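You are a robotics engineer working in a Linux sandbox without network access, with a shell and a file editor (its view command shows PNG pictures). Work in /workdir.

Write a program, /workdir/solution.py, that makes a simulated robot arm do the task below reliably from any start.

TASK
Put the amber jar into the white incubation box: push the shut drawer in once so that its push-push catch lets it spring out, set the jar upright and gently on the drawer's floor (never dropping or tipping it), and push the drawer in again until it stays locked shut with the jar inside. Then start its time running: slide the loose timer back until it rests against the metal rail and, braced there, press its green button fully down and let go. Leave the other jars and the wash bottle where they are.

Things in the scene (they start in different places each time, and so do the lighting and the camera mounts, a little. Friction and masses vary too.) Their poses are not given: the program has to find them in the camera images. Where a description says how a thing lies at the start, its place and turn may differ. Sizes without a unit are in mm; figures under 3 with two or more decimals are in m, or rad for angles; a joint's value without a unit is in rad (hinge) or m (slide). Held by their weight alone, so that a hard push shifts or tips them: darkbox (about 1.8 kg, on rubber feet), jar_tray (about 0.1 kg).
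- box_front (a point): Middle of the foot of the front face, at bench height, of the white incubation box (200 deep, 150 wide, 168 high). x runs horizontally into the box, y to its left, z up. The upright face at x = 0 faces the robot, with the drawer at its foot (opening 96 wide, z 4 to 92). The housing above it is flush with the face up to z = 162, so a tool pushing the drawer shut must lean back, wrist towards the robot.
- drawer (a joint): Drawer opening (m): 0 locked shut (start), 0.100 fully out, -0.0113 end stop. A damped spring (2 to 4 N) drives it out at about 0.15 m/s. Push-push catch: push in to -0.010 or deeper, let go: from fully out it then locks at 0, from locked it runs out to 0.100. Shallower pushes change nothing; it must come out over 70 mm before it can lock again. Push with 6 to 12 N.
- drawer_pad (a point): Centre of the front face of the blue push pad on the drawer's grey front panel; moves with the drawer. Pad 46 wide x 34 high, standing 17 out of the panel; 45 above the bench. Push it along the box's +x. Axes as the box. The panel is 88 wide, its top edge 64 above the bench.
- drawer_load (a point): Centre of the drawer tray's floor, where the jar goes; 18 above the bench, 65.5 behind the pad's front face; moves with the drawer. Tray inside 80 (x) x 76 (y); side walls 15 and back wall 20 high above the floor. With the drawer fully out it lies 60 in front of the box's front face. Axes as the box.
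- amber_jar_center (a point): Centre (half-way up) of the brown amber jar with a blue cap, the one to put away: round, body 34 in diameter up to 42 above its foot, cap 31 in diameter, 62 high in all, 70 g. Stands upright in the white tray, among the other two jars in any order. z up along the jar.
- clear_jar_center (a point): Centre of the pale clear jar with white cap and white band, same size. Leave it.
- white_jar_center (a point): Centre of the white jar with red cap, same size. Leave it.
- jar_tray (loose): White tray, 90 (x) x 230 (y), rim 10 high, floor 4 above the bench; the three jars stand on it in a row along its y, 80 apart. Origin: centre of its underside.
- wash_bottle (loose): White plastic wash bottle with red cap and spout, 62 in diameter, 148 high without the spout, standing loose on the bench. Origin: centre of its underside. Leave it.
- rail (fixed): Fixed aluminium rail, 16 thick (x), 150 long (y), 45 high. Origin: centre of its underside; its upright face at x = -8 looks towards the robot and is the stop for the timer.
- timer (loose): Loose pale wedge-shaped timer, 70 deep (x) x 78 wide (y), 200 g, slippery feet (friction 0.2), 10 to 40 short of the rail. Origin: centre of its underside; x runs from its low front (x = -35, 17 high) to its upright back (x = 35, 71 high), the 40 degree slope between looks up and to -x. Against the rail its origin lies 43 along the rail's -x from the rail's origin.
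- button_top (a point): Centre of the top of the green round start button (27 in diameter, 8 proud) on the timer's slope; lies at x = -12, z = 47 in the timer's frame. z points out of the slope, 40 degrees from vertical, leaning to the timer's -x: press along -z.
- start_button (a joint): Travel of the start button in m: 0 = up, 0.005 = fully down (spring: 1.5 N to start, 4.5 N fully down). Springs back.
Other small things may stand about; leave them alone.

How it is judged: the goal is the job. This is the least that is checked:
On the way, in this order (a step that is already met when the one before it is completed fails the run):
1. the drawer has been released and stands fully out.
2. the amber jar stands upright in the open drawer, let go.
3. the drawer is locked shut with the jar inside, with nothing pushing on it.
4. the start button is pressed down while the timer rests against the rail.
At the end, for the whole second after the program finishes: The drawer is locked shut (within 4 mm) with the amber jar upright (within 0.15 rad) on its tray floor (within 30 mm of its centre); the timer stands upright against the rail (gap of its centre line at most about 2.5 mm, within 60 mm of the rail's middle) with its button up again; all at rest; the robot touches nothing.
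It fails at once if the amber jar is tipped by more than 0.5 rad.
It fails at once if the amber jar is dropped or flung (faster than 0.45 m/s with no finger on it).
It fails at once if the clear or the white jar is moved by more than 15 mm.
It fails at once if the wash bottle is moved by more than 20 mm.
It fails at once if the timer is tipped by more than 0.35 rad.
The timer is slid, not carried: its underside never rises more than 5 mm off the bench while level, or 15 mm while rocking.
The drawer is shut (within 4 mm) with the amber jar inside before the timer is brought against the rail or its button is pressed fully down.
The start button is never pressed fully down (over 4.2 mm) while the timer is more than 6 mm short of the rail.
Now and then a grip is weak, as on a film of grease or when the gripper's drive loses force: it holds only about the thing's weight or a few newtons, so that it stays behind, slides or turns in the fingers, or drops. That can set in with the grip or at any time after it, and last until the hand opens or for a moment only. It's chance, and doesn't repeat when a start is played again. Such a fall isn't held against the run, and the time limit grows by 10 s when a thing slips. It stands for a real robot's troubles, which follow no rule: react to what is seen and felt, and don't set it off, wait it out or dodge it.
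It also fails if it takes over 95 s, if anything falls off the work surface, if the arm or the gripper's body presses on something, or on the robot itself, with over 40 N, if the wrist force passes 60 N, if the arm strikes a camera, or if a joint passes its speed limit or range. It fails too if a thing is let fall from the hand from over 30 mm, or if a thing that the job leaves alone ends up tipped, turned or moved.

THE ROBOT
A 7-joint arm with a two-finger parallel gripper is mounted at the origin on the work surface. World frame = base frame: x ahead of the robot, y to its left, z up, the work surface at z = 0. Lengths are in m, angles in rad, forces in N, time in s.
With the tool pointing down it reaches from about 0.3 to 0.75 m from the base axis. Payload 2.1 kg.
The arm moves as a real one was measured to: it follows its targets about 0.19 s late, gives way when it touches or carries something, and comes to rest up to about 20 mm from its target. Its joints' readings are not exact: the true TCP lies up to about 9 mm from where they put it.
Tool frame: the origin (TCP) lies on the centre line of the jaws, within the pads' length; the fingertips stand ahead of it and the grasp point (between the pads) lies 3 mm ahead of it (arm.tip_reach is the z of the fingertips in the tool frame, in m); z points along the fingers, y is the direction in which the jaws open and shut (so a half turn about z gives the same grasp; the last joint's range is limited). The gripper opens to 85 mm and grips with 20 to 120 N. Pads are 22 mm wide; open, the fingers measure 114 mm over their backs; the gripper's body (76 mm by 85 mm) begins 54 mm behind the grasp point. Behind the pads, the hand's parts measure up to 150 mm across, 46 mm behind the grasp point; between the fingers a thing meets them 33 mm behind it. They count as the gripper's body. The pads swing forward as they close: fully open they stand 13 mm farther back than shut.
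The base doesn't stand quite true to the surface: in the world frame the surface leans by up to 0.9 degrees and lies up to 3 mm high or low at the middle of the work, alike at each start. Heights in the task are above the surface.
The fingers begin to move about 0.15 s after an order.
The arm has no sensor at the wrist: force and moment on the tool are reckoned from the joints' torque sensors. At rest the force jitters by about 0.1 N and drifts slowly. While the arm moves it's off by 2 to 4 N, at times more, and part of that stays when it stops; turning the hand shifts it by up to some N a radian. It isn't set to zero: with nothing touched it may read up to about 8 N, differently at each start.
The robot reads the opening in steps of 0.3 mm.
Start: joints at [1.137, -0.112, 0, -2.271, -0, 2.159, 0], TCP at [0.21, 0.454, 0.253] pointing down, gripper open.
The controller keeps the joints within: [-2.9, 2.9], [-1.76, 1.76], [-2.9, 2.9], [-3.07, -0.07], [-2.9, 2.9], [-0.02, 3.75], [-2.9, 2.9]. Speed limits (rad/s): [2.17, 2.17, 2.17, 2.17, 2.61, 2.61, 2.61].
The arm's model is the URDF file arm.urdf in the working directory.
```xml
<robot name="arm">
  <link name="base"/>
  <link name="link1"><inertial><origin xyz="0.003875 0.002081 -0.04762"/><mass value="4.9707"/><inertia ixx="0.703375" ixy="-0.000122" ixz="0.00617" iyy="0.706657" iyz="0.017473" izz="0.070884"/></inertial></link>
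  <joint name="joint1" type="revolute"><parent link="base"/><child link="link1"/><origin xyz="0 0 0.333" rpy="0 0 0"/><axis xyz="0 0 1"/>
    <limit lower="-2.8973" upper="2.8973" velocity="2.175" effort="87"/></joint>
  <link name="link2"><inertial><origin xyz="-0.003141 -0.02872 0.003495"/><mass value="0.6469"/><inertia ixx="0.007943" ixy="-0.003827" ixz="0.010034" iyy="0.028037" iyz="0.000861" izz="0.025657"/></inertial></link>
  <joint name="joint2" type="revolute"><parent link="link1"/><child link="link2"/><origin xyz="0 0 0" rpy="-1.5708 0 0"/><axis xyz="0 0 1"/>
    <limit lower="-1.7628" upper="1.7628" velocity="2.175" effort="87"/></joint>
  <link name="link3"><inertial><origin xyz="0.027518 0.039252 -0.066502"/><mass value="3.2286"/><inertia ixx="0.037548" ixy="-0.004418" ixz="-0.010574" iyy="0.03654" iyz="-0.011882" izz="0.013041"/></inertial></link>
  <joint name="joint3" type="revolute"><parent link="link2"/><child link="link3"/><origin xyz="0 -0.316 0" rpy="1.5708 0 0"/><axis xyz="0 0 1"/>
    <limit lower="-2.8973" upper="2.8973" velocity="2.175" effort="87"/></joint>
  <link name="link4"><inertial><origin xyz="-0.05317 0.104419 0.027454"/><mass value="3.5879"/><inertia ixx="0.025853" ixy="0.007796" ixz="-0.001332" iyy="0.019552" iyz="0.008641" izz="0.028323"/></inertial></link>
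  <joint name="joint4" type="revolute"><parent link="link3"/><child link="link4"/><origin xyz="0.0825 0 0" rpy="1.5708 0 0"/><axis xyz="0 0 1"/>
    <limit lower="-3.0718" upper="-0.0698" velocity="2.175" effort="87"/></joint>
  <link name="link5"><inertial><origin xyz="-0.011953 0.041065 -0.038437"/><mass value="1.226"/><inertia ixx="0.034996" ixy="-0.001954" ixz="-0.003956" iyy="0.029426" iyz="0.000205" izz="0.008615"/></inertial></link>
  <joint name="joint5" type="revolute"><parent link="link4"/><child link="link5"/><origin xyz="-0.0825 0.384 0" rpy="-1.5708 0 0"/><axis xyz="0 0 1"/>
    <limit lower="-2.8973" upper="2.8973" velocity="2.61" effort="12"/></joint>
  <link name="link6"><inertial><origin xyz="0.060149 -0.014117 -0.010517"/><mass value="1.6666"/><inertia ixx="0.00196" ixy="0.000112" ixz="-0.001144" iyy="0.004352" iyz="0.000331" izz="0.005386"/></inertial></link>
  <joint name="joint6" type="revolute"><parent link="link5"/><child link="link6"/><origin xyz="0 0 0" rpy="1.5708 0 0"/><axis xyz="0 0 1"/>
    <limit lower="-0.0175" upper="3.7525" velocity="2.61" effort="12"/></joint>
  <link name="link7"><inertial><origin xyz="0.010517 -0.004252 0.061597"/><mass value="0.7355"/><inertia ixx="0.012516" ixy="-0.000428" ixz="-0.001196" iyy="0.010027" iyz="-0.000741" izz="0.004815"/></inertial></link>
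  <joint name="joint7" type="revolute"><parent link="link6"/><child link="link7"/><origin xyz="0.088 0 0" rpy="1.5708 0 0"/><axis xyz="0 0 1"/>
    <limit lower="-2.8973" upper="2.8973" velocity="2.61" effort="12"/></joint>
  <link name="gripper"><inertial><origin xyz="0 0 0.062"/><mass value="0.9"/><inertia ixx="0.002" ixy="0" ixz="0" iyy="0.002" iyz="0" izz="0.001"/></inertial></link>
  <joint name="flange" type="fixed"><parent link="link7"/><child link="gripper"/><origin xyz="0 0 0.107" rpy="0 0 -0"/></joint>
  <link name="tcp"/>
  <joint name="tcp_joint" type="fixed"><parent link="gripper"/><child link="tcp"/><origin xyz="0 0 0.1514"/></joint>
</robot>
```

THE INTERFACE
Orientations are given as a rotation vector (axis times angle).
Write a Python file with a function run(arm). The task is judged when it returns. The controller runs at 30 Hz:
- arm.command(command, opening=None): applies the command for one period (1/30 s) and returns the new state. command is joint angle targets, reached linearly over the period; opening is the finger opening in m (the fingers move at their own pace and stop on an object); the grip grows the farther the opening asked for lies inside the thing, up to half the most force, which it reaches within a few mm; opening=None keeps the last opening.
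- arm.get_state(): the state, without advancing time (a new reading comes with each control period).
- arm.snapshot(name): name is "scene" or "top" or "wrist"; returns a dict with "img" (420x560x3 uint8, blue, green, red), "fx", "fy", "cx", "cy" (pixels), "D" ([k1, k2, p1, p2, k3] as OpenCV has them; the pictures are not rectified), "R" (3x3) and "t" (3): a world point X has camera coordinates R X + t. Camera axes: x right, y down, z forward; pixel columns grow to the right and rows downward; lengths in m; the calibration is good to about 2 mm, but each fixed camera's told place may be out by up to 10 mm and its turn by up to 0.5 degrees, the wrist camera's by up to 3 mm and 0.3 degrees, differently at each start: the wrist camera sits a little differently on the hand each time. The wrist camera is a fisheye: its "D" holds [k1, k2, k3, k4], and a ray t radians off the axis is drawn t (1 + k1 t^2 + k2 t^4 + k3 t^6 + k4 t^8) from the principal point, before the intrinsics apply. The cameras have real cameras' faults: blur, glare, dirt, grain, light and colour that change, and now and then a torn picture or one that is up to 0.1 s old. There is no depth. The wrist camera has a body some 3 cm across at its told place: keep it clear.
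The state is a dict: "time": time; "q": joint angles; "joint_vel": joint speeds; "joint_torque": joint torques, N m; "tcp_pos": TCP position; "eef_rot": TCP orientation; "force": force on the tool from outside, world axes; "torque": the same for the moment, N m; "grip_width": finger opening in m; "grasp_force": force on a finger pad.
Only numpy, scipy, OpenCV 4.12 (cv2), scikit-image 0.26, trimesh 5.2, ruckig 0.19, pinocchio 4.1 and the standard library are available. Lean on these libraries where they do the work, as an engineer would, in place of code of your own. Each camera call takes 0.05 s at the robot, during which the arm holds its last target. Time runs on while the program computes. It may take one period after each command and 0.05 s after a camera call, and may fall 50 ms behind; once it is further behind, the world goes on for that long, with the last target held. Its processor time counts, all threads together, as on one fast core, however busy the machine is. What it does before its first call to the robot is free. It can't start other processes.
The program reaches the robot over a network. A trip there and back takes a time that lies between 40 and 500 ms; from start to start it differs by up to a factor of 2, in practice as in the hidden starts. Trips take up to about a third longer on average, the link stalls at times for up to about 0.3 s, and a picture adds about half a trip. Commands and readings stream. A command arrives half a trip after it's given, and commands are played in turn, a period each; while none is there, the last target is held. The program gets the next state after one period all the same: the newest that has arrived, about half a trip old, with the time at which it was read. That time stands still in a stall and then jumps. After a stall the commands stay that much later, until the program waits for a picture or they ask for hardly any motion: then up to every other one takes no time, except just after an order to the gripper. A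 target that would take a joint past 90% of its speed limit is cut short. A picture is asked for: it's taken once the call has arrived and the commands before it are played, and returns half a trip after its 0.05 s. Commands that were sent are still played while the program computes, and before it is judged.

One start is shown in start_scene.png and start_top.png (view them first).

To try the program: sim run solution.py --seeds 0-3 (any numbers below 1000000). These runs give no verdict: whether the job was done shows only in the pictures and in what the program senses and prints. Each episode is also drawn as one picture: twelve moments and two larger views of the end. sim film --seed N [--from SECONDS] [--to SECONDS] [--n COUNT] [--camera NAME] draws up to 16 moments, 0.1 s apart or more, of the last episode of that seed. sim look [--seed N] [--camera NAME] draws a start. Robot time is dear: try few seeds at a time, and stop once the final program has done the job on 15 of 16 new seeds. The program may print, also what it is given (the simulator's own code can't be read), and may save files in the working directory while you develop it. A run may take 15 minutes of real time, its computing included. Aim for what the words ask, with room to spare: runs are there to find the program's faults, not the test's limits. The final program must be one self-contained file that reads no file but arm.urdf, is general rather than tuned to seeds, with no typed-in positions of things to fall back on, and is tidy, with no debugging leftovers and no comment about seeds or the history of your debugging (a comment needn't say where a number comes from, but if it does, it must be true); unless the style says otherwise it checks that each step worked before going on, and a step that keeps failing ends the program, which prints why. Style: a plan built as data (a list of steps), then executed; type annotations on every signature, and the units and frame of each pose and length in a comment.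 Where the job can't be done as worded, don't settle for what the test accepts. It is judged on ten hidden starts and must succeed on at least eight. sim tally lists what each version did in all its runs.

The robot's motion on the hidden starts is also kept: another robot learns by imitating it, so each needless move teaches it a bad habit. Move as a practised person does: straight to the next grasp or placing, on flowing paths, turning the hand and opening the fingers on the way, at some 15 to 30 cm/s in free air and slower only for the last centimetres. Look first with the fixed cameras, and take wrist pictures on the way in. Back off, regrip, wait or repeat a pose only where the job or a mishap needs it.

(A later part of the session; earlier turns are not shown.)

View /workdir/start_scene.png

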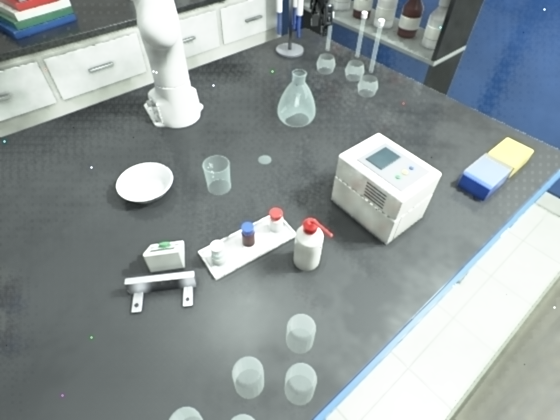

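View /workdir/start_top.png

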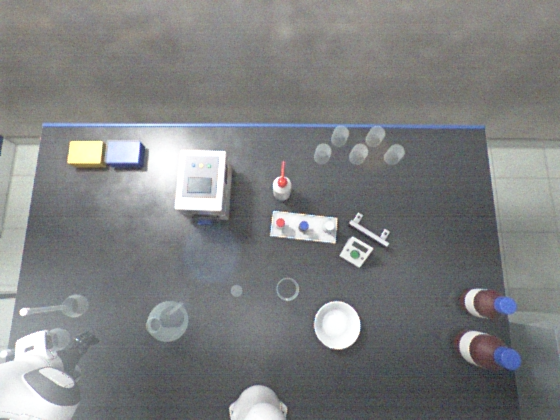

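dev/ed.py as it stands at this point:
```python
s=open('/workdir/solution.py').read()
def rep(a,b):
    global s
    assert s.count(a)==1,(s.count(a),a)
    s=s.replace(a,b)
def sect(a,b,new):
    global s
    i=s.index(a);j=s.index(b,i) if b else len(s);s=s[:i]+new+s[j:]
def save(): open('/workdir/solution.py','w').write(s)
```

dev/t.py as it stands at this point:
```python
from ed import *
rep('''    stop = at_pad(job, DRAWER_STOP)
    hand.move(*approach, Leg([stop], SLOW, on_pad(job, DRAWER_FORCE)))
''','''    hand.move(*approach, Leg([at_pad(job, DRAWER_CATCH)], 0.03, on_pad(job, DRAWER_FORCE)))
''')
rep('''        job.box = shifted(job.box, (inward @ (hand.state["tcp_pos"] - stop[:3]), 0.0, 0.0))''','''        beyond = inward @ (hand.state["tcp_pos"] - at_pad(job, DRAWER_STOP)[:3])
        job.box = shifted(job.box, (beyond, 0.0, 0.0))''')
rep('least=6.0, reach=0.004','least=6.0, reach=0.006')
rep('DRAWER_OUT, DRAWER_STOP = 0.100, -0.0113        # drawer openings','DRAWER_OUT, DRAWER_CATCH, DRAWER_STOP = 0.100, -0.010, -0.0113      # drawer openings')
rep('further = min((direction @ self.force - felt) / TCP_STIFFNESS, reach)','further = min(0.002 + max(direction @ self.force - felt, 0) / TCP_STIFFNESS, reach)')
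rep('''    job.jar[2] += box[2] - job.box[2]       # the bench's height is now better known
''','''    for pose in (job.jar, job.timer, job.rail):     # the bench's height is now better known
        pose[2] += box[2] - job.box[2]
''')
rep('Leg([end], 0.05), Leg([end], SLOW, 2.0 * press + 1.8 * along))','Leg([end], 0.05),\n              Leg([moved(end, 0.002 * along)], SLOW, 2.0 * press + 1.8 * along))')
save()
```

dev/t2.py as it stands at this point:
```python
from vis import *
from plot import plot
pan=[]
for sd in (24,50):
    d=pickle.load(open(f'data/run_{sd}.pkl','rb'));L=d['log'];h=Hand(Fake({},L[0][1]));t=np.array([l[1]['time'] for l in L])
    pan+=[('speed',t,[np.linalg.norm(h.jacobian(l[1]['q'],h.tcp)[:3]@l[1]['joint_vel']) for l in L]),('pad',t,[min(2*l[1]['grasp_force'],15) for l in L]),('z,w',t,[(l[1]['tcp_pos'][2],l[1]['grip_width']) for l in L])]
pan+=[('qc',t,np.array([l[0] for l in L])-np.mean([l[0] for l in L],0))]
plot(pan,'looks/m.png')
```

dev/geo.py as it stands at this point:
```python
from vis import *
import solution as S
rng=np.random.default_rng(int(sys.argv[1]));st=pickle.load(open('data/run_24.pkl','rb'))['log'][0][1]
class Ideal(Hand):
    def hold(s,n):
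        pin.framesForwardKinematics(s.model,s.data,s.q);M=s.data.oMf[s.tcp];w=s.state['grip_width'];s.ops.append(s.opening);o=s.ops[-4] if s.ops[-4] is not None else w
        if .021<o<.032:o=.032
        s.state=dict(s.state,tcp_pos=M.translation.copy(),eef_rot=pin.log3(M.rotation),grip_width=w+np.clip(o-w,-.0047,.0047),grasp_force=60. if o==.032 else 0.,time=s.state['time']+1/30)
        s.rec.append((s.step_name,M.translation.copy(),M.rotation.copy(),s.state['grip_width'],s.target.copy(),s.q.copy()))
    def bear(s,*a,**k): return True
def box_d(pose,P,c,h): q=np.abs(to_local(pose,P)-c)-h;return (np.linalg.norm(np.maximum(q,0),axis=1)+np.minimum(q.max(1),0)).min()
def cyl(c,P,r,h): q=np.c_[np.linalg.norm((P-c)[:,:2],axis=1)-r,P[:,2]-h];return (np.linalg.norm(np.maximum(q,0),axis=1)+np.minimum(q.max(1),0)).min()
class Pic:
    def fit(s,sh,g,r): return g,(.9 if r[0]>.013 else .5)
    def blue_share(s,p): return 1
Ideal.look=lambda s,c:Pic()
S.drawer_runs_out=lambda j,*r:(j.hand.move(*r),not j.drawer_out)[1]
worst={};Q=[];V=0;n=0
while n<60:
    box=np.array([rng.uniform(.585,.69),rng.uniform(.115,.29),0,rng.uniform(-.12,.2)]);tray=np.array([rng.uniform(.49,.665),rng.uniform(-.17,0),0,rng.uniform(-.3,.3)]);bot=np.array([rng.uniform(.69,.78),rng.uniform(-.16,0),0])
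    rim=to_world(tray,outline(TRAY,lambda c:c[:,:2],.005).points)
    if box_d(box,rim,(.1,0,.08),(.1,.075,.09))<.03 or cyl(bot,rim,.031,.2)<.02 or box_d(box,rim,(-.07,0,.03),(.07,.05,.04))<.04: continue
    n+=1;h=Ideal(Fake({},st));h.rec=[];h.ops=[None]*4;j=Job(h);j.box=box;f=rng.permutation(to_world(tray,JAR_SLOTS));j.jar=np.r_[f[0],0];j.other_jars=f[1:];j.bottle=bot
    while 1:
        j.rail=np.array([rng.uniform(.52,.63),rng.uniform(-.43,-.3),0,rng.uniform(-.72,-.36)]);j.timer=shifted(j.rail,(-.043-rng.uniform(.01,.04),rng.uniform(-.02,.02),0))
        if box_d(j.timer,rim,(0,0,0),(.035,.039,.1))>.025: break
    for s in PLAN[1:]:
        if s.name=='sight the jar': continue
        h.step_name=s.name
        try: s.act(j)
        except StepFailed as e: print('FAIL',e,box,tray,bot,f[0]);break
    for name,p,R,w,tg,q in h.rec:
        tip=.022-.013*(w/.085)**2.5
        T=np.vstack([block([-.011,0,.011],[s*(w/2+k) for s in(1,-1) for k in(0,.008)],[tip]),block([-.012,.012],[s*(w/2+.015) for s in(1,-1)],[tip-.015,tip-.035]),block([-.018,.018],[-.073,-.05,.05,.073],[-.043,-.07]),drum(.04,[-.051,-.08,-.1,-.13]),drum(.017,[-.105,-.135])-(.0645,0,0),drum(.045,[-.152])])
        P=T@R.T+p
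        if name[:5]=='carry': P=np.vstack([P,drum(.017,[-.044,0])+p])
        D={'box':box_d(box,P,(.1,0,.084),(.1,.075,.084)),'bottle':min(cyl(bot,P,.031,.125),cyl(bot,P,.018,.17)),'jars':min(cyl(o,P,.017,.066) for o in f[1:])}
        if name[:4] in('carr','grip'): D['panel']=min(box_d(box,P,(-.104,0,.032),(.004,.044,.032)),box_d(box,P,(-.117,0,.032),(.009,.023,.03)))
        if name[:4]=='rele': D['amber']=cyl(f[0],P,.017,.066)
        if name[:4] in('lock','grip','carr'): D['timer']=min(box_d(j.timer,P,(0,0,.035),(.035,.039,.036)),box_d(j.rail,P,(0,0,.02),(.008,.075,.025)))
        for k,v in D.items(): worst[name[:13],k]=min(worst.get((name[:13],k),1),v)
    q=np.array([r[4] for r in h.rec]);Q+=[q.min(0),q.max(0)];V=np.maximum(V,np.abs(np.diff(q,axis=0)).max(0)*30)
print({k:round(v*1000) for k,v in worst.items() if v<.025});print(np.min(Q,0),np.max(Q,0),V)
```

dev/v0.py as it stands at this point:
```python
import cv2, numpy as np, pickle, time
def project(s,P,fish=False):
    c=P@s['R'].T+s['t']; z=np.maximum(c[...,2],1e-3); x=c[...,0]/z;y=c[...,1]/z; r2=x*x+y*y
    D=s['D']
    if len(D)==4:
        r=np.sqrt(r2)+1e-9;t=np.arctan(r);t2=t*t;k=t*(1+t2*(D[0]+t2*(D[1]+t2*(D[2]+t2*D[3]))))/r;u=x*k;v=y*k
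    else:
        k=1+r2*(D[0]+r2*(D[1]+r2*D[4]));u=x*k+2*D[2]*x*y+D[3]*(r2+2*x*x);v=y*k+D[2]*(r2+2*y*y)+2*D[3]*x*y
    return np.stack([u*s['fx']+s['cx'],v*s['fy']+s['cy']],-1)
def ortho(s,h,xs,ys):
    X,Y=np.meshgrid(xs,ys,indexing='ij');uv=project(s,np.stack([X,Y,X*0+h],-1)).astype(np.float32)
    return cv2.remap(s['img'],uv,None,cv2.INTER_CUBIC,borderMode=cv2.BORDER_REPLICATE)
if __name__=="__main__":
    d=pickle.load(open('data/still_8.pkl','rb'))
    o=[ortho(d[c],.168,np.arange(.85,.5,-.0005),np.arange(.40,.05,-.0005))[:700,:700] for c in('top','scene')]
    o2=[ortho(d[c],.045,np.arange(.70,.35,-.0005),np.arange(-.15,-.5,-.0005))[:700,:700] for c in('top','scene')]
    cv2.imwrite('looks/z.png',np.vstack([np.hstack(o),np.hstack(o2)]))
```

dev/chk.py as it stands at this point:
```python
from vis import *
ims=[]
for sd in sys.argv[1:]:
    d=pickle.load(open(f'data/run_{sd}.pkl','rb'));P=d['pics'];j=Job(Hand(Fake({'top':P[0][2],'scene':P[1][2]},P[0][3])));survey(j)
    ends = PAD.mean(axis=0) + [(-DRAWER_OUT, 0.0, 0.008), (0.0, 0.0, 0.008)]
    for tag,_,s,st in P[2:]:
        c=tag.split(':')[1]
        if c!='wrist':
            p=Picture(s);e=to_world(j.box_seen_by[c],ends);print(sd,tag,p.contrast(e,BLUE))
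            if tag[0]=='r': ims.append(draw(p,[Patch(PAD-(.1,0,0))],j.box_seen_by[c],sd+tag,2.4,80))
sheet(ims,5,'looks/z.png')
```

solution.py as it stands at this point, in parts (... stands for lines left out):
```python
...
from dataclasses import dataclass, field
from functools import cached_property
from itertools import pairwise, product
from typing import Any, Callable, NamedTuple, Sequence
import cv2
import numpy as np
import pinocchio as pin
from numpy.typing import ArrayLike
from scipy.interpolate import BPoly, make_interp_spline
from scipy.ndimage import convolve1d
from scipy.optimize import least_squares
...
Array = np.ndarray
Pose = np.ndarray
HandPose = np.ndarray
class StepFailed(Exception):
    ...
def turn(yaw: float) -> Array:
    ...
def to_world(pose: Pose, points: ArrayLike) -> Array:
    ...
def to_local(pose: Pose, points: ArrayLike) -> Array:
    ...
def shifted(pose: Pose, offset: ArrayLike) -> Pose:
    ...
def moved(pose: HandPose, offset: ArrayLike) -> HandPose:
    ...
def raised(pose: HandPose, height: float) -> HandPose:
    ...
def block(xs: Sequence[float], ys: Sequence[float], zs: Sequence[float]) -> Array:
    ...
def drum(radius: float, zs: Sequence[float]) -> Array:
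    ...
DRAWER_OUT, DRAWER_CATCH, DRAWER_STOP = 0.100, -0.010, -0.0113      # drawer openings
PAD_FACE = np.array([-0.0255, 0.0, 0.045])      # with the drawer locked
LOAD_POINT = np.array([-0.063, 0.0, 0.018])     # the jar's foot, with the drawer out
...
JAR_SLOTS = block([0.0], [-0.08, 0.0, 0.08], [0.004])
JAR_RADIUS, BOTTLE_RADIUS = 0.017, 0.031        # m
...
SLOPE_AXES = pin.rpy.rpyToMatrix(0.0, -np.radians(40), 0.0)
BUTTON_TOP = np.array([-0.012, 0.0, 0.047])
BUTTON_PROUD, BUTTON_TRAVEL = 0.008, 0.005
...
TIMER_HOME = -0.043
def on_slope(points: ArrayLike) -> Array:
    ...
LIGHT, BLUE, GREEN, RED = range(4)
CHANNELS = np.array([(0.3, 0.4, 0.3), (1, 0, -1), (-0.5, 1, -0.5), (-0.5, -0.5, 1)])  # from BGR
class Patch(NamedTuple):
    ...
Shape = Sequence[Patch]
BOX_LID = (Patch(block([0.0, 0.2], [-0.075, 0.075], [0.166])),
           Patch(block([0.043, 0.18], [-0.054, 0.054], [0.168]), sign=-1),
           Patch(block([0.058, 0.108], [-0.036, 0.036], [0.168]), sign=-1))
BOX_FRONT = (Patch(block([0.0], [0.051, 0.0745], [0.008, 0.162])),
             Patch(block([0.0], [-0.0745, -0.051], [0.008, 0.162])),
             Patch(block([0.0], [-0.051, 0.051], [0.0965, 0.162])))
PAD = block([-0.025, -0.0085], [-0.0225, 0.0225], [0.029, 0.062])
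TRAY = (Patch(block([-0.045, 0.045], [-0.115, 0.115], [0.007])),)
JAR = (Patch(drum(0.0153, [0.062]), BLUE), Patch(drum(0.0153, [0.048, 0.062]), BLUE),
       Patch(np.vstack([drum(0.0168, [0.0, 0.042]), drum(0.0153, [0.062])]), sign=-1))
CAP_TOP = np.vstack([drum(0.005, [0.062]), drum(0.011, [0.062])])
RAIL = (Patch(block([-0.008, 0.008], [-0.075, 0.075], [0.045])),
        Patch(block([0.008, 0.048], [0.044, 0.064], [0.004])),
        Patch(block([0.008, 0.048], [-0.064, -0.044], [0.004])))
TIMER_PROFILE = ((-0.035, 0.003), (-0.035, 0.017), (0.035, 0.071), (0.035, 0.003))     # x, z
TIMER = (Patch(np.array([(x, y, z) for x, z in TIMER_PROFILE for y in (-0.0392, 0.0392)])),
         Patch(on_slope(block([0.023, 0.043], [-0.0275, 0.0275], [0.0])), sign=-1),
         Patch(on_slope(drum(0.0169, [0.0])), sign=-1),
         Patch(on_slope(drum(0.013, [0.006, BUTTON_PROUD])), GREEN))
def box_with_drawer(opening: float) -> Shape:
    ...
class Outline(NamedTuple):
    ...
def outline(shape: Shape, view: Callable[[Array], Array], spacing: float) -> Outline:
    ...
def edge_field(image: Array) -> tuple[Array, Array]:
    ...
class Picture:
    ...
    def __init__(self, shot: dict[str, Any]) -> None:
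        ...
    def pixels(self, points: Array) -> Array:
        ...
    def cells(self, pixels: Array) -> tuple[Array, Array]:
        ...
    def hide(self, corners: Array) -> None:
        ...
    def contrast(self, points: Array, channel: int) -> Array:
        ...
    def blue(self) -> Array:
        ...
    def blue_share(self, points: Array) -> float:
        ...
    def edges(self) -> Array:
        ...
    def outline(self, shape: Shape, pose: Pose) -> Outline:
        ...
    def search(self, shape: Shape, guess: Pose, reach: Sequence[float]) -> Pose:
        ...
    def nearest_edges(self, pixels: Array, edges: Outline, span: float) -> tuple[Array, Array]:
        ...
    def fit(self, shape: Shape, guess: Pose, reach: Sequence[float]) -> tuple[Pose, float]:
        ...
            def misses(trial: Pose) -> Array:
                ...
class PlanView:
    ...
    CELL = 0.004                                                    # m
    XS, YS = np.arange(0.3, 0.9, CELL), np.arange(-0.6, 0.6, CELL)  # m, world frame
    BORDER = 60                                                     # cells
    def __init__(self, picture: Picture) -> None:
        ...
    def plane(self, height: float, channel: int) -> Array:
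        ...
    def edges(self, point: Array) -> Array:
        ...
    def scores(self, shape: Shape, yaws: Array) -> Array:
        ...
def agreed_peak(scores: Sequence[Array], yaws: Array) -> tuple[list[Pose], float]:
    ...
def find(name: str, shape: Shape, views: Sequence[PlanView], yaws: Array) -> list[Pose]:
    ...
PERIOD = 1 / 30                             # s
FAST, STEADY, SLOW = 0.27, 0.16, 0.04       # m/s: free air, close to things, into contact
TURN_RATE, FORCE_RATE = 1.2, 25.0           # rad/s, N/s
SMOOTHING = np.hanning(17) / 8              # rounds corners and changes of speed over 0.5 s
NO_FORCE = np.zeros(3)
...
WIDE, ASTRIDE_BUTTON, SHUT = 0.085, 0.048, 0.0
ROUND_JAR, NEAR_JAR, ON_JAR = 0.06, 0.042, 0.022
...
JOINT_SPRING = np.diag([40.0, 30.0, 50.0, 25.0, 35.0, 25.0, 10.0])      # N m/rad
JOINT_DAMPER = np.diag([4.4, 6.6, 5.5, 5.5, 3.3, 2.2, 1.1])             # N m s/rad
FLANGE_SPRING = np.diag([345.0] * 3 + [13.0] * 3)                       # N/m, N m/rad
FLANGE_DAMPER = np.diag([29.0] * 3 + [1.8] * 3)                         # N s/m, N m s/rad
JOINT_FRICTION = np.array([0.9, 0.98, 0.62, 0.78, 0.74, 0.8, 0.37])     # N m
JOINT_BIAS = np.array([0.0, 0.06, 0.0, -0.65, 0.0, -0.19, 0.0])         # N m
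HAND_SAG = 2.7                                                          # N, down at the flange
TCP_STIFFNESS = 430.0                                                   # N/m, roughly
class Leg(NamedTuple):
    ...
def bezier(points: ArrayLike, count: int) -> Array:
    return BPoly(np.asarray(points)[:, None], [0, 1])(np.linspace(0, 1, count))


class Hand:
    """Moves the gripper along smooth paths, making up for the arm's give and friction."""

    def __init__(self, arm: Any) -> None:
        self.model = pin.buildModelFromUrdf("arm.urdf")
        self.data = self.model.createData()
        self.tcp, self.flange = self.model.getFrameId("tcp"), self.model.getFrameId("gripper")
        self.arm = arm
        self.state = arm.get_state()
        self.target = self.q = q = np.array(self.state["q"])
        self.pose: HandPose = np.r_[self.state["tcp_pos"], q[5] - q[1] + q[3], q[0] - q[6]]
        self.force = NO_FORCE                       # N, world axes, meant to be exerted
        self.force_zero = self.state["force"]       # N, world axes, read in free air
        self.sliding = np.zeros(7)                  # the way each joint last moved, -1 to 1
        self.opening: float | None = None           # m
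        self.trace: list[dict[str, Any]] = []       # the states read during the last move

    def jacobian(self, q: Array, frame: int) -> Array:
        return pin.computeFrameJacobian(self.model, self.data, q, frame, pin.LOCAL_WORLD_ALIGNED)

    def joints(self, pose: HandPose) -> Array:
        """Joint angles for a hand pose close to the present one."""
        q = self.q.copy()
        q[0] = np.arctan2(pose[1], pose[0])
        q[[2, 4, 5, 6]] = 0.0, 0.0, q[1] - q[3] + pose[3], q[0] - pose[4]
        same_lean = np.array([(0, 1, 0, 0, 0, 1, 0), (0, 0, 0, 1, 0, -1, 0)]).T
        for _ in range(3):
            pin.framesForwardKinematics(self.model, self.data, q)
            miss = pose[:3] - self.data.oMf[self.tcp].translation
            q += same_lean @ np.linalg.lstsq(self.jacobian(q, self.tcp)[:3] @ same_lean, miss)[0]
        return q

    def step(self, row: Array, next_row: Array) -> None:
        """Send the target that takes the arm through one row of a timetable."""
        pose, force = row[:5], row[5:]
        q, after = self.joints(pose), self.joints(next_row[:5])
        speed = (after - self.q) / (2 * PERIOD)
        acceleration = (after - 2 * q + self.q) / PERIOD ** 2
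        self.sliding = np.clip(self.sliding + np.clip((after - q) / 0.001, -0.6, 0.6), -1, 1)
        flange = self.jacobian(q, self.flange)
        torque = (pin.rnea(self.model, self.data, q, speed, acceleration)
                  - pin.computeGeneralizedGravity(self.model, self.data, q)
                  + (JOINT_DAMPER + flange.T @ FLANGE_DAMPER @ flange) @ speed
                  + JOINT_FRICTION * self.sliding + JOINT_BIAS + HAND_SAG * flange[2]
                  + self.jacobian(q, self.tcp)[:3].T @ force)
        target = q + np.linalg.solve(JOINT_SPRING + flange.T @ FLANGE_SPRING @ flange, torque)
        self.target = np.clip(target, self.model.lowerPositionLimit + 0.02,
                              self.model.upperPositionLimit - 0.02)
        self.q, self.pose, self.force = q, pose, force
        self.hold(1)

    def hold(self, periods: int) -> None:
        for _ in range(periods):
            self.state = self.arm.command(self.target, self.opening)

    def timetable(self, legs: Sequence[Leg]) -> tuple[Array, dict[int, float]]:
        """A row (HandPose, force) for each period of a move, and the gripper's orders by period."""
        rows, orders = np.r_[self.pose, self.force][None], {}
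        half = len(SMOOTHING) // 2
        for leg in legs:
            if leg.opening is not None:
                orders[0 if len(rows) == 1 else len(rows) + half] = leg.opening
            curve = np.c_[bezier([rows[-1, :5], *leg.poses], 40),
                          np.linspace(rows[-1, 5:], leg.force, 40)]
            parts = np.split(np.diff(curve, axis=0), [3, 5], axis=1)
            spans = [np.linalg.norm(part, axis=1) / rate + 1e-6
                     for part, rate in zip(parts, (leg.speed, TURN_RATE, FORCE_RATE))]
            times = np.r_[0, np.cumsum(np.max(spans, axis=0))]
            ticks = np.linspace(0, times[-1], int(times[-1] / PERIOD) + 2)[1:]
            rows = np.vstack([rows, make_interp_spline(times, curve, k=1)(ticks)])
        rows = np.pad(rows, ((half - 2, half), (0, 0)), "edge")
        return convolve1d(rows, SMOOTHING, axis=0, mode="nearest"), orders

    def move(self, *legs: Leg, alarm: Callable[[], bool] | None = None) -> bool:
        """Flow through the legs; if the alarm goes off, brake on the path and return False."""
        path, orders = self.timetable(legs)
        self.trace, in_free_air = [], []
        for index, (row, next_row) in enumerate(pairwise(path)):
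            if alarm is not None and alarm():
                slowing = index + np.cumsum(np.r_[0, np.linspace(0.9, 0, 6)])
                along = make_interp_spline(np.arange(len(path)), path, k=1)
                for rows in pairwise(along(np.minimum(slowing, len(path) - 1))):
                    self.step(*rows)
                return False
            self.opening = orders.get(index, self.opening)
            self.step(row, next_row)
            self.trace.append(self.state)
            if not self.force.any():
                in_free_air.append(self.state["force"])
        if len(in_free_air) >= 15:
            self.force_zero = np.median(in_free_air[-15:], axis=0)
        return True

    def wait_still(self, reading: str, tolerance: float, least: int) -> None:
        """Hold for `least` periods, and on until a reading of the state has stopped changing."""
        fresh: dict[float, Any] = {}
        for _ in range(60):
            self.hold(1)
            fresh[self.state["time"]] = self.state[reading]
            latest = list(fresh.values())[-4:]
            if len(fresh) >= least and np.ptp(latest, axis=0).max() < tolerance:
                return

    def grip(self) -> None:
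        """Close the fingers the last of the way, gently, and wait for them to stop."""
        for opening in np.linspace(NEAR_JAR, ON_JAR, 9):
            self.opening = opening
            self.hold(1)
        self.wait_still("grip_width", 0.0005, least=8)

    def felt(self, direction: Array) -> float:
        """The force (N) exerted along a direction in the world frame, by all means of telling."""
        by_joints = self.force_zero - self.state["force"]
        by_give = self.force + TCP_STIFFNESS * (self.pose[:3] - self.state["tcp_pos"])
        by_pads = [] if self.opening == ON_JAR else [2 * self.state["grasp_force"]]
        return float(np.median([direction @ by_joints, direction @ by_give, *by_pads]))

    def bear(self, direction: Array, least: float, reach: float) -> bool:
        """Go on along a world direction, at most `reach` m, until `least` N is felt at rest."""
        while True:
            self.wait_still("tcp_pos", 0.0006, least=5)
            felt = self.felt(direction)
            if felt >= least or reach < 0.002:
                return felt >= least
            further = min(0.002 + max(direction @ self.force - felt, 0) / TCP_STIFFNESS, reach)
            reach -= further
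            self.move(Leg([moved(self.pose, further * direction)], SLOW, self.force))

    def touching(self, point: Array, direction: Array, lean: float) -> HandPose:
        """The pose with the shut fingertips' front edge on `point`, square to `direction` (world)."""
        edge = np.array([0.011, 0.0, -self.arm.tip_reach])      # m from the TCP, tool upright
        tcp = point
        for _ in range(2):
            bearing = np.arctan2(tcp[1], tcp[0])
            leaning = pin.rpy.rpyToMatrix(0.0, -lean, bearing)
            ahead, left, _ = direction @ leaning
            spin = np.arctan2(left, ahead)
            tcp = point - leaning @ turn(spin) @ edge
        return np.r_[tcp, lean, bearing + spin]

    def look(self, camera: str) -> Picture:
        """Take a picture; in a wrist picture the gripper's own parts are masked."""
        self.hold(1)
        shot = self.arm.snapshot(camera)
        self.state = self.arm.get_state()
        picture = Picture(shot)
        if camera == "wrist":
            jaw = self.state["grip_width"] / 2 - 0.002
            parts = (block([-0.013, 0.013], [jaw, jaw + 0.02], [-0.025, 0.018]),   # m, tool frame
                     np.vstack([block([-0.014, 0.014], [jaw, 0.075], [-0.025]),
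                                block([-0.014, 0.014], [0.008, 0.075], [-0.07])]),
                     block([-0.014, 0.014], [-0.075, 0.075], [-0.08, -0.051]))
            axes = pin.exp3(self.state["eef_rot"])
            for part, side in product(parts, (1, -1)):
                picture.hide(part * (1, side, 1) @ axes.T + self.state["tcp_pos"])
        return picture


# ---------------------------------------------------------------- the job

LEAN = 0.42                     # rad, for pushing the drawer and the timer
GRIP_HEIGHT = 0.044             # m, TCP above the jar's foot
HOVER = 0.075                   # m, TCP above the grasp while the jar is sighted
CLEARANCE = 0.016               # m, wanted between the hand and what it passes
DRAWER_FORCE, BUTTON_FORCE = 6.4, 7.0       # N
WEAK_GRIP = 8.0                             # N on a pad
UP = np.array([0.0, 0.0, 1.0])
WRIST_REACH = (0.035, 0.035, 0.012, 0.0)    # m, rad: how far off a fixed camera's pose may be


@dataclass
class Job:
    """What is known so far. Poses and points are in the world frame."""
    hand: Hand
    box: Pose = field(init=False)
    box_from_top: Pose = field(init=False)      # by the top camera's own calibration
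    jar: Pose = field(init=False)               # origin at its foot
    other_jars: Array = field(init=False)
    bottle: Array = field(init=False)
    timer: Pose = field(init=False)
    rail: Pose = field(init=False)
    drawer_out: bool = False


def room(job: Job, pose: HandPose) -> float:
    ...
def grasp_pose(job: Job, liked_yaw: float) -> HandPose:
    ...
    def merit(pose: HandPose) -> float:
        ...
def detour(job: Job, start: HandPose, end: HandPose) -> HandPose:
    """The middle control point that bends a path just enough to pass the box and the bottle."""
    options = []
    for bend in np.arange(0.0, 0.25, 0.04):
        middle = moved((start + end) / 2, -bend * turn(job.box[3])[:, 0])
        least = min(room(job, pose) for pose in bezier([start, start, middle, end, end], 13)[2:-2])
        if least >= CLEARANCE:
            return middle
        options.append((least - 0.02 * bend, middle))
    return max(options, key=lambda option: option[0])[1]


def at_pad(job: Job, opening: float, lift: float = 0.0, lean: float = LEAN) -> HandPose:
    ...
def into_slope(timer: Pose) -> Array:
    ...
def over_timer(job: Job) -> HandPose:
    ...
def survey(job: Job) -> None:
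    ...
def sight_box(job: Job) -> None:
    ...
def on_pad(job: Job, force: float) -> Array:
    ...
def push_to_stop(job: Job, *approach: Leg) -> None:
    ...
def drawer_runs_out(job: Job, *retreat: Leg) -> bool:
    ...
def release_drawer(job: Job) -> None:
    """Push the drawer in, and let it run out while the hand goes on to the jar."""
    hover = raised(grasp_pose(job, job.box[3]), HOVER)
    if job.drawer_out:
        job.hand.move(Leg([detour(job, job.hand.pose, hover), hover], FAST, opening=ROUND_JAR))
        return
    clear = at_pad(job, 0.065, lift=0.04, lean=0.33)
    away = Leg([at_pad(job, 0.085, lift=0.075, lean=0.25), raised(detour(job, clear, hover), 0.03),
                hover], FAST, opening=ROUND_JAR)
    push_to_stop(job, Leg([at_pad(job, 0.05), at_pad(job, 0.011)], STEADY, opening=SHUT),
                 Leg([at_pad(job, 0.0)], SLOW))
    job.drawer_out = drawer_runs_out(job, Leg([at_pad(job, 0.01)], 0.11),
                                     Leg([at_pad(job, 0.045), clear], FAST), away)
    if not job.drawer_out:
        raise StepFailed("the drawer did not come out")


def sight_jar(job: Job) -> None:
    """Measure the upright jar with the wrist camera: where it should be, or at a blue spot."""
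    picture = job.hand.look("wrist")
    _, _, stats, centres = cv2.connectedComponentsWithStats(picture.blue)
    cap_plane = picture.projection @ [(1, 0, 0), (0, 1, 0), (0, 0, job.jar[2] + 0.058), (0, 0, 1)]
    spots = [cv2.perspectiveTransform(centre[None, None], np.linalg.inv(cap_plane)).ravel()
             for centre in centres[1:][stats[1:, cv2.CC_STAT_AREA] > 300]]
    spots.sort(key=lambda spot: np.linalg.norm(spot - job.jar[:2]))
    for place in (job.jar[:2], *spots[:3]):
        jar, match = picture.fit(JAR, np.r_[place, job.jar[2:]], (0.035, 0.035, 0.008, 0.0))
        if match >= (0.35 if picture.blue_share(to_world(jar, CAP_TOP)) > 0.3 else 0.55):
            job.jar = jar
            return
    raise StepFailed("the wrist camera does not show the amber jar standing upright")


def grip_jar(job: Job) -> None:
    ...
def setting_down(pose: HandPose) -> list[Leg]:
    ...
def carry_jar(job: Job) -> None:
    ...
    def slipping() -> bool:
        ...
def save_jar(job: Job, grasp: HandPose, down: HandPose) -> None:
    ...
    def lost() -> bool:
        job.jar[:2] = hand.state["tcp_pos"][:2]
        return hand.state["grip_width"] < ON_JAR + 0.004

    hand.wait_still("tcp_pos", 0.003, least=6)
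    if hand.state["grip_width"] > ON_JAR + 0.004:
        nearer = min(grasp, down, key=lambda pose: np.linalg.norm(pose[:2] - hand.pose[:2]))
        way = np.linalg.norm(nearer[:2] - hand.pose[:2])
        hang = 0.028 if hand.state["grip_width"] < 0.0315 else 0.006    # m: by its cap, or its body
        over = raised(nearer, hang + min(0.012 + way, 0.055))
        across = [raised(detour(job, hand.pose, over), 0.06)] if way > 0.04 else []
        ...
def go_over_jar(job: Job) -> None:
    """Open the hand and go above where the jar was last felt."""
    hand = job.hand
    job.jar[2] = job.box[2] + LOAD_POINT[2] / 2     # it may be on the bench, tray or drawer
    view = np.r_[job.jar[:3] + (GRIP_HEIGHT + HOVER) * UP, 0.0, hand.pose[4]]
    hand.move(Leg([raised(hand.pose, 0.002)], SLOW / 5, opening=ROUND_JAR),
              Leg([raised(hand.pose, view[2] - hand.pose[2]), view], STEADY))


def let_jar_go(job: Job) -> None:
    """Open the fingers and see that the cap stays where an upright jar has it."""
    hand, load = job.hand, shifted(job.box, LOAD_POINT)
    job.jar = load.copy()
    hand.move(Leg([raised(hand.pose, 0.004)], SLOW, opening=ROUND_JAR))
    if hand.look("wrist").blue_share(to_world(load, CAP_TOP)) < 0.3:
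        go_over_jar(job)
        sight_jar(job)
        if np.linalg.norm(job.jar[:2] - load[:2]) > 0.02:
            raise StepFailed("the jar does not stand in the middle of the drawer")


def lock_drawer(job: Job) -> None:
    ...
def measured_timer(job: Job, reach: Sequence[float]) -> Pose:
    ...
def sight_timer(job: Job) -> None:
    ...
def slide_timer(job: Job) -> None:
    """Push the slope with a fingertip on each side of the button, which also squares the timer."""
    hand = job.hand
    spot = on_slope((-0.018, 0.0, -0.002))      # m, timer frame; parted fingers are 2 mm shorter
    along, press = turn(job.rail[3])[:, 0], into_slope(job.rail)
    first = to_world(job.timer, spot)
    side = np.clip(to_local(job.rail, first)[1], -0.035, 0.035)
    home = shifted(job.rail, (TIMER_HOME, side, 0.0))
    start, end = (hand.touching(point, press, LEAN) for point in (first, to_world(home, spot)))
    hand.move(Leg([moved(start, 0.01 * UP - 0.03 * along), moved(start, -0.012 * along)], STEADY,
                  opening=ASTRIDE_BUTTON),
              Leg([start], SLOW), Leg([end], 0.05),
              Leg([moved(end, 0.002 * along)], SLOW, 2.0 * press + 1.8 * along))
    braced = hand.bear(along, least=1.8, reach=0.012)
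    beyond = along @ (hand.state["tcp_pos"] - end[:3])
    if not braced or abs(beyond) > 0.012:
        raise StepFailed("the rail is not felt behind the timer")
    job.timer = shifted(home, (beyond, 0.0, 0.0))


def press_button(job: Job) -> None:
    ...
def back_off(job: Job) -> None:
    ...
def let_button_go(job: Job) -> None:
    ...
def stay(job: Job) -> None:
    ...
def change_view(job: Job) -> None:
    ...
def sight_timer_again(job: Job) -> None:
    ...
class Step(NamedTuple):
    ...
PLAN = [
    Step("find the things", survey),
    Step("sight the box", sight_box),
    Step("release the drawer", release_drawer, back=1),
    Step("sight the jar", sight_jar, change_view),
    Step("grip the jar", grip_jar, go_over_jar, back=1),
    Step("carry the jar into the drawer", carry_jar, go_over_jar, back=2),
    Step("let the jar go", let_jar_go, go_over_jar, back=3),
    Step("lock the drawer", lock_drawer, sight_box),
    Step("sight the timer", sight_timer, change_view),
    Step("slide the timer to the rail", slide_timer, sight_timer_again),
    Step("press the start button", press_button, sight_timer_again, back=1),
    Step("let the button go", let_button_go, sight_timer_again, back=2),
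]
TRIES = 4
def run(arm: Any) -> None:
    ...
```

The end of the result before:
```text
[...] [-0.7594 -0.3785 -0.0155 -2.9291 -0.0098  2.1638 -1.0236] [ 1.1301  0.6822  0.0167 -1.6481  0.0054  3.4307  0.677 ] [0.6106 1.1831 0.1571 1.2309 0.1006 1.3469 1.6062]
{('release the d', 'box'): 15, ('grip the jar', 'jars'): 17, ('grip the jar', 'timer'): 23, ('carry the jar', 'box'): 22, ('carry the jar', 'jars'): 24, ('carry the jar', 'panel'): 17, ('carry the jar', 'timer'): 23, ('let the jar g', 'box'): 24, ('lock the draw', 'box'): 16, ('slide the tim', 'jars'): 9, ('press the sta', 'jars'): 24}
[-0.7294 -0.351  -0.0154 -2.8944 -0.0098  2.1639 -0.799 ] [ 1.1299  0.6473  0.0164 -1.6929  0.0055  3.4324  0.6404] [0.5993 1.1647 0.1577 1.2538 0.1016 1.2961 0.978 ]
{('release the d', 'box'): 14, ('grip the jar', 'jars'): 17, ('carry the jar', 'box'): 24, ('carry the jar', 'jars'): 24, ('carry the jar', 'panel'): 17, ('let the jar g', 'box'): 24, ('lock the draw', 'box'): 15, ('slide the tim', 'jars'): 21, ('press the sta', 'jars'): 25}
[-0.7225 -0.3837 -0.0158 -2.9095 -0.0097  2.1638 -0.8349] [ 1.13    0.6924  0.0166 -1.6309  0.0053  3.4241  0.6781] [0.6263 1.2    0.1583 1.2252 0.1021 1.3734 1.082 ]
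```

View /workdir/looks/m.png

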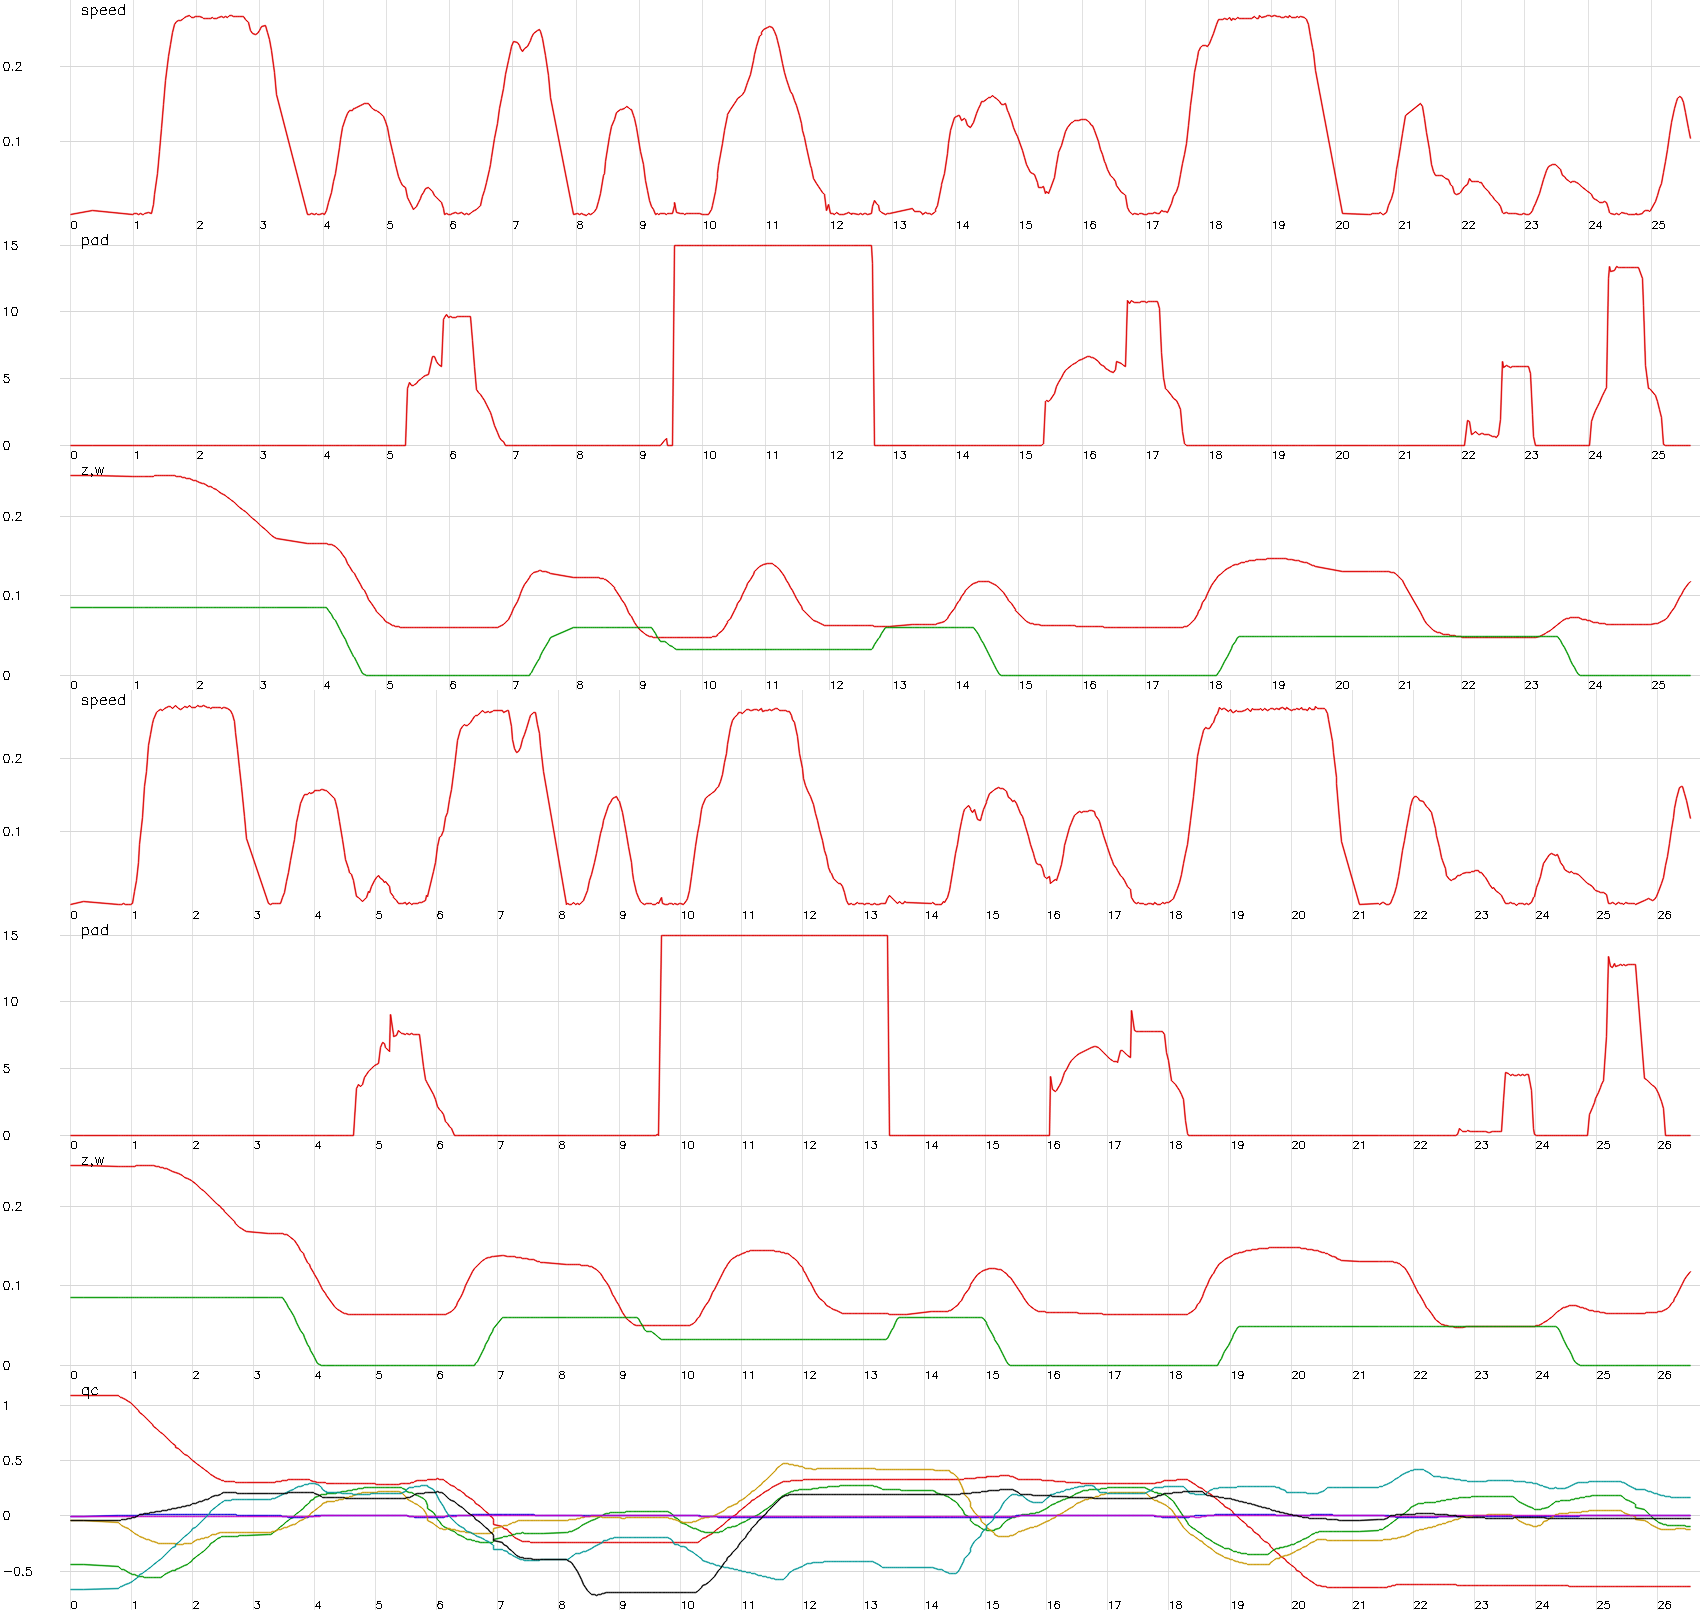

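```bash
cd /workdir; cat > dev/t.py <<'E'
from ed import *
rep('''    def felt(''','''    def release(self) -> None:
        """Take the weight off the held jar and open the fingers round it."""
        self.opening = ROUND_JAR
        easing = np.linspace(np.r_[self.pose, self.force], np.r_[self.pose, NO_FORCE], 4)
        for row in easing[1:]:
            self.step(row, row)
        self.hold(4)

    def felt(''')
rep('''    hand.move(Leg([raised(hand.pose, 0.004)], SLOW, opening=ROUND_JAR))
''','''    hand.release()
''')
rep('''    hand.move(Leg([raised(hand.pose, 0.002)], SLOW / 5, opening=ROUND_JAR),
              Leg(''','''    hand.release()
    hand.move(Leg(''')
sect('''    options = []
    for bend''','''        least = min(room''','''    inward = turn(job.box[3])[:, 0]
    outer, inner = sorted((start, end), key=lambda pose: inward @ pose[:3])
    options = []
    for bend in np.arange(0.0, 0.25, 0.04):
        middle = moved(outer + (inner - outer) * (0.5 + 2.5 * bend), -bend * inward)
''')
rep('''    away = Leg([at_pad(job, 0.085, lift=0.075, lean=0.25), raised(detour(job, clear, hover), 0.03),
                hover], FAST, opening=ROUND_JAR)''','''    away = Leg([at_pad(job, 0.085, lift=0.075, lean=0.25), raised(detour(job, clear, hover), 0.02),
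                hover], FAST, opening=ROUND_JAR)''')
rep('Leg([at_pad(job, 0.0)], SLOW))','Leg([at_pad(job, 0.0)], SLOW, on_pad(job, 2.0)))')
rep('''            job.jar = jar
            return
''','''            if not job.tray_sighted:    # the fixed cameras are off by as much for its neighbours
                correction = (jar - job.jar)[:3]
                job.other_jars, job.bottle = job.other_jars + correction, job.bottle + correction
            job.jar, job.tray_sighted = jar, True
            return
''')
rep('''    drawer_out: bool = False
''','''    drawer_out: bool = False
    tray_sighted: bool = False
''')
rep('on_slope((-0.018, 0.0, -0.002))','on_slope((-0.012, 0.0, -0.002))')
rep('across = [raised(detour(job, hand.pose, over), 0.06)]','across = [raised(detour(job, hand.pose, over), 0.04)]')
save()
E
python3 dev/t.py
python3 - <<'E'
s=open('/workdir/dev/geo.py').read()
s=s.replace("        for k,v in D.items()","""        pin.forwardKinematics(h.model,h.data,q);W=np.array([h.data.oMi[5].act(np.array(v)) for v in((0,0,0.),(0,.07,0),(0,.07,-.08),(0,0,-.2))]+[h.data.oMi[7].act(np.array(v)) for v in((0,0,0.),(0,0,.06),(.03,.03,.08))])
        for nm,c,r,hh in CL: D[nm]=min(cyl(c,P,r,hh),cyl(c,W,r,hh)-.06)
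        for k,v in D.items()""").replace("worst={}","CL=eval(open('dev/cl.txt').read());worst={}").replace("if v<.025","if v<.025 or (k[1] in('flask','beaker','bowl') and v<.06)")
open('/workdir/dev/geo.py','w').write(s)
E
cat > dev/t2.py <<'E'
from v0 import *
d=pickle.load(open('data/still_8.pkl','rb'));rows=[]
for c in('top','scene'):
    r=[]
    for h in (0,.08,.17):
        im=ortho(d[c],h,np.arange(.6,0.05,-.00125),np.arange(.45,-.45,-.00125))[:440,:720].copy()
        for a in range(0,440,80):
            for b in range(40,720,80): cv2.circle(im,(b,a),2,(0,0,255),-1)
        r.append(im)
    rows.append(np.hstack(r))
cv2.imwrite('looks/z.png',np.vstack(rows))
E
python3 dev/t2.py
```

View /workdir/looks/z.png

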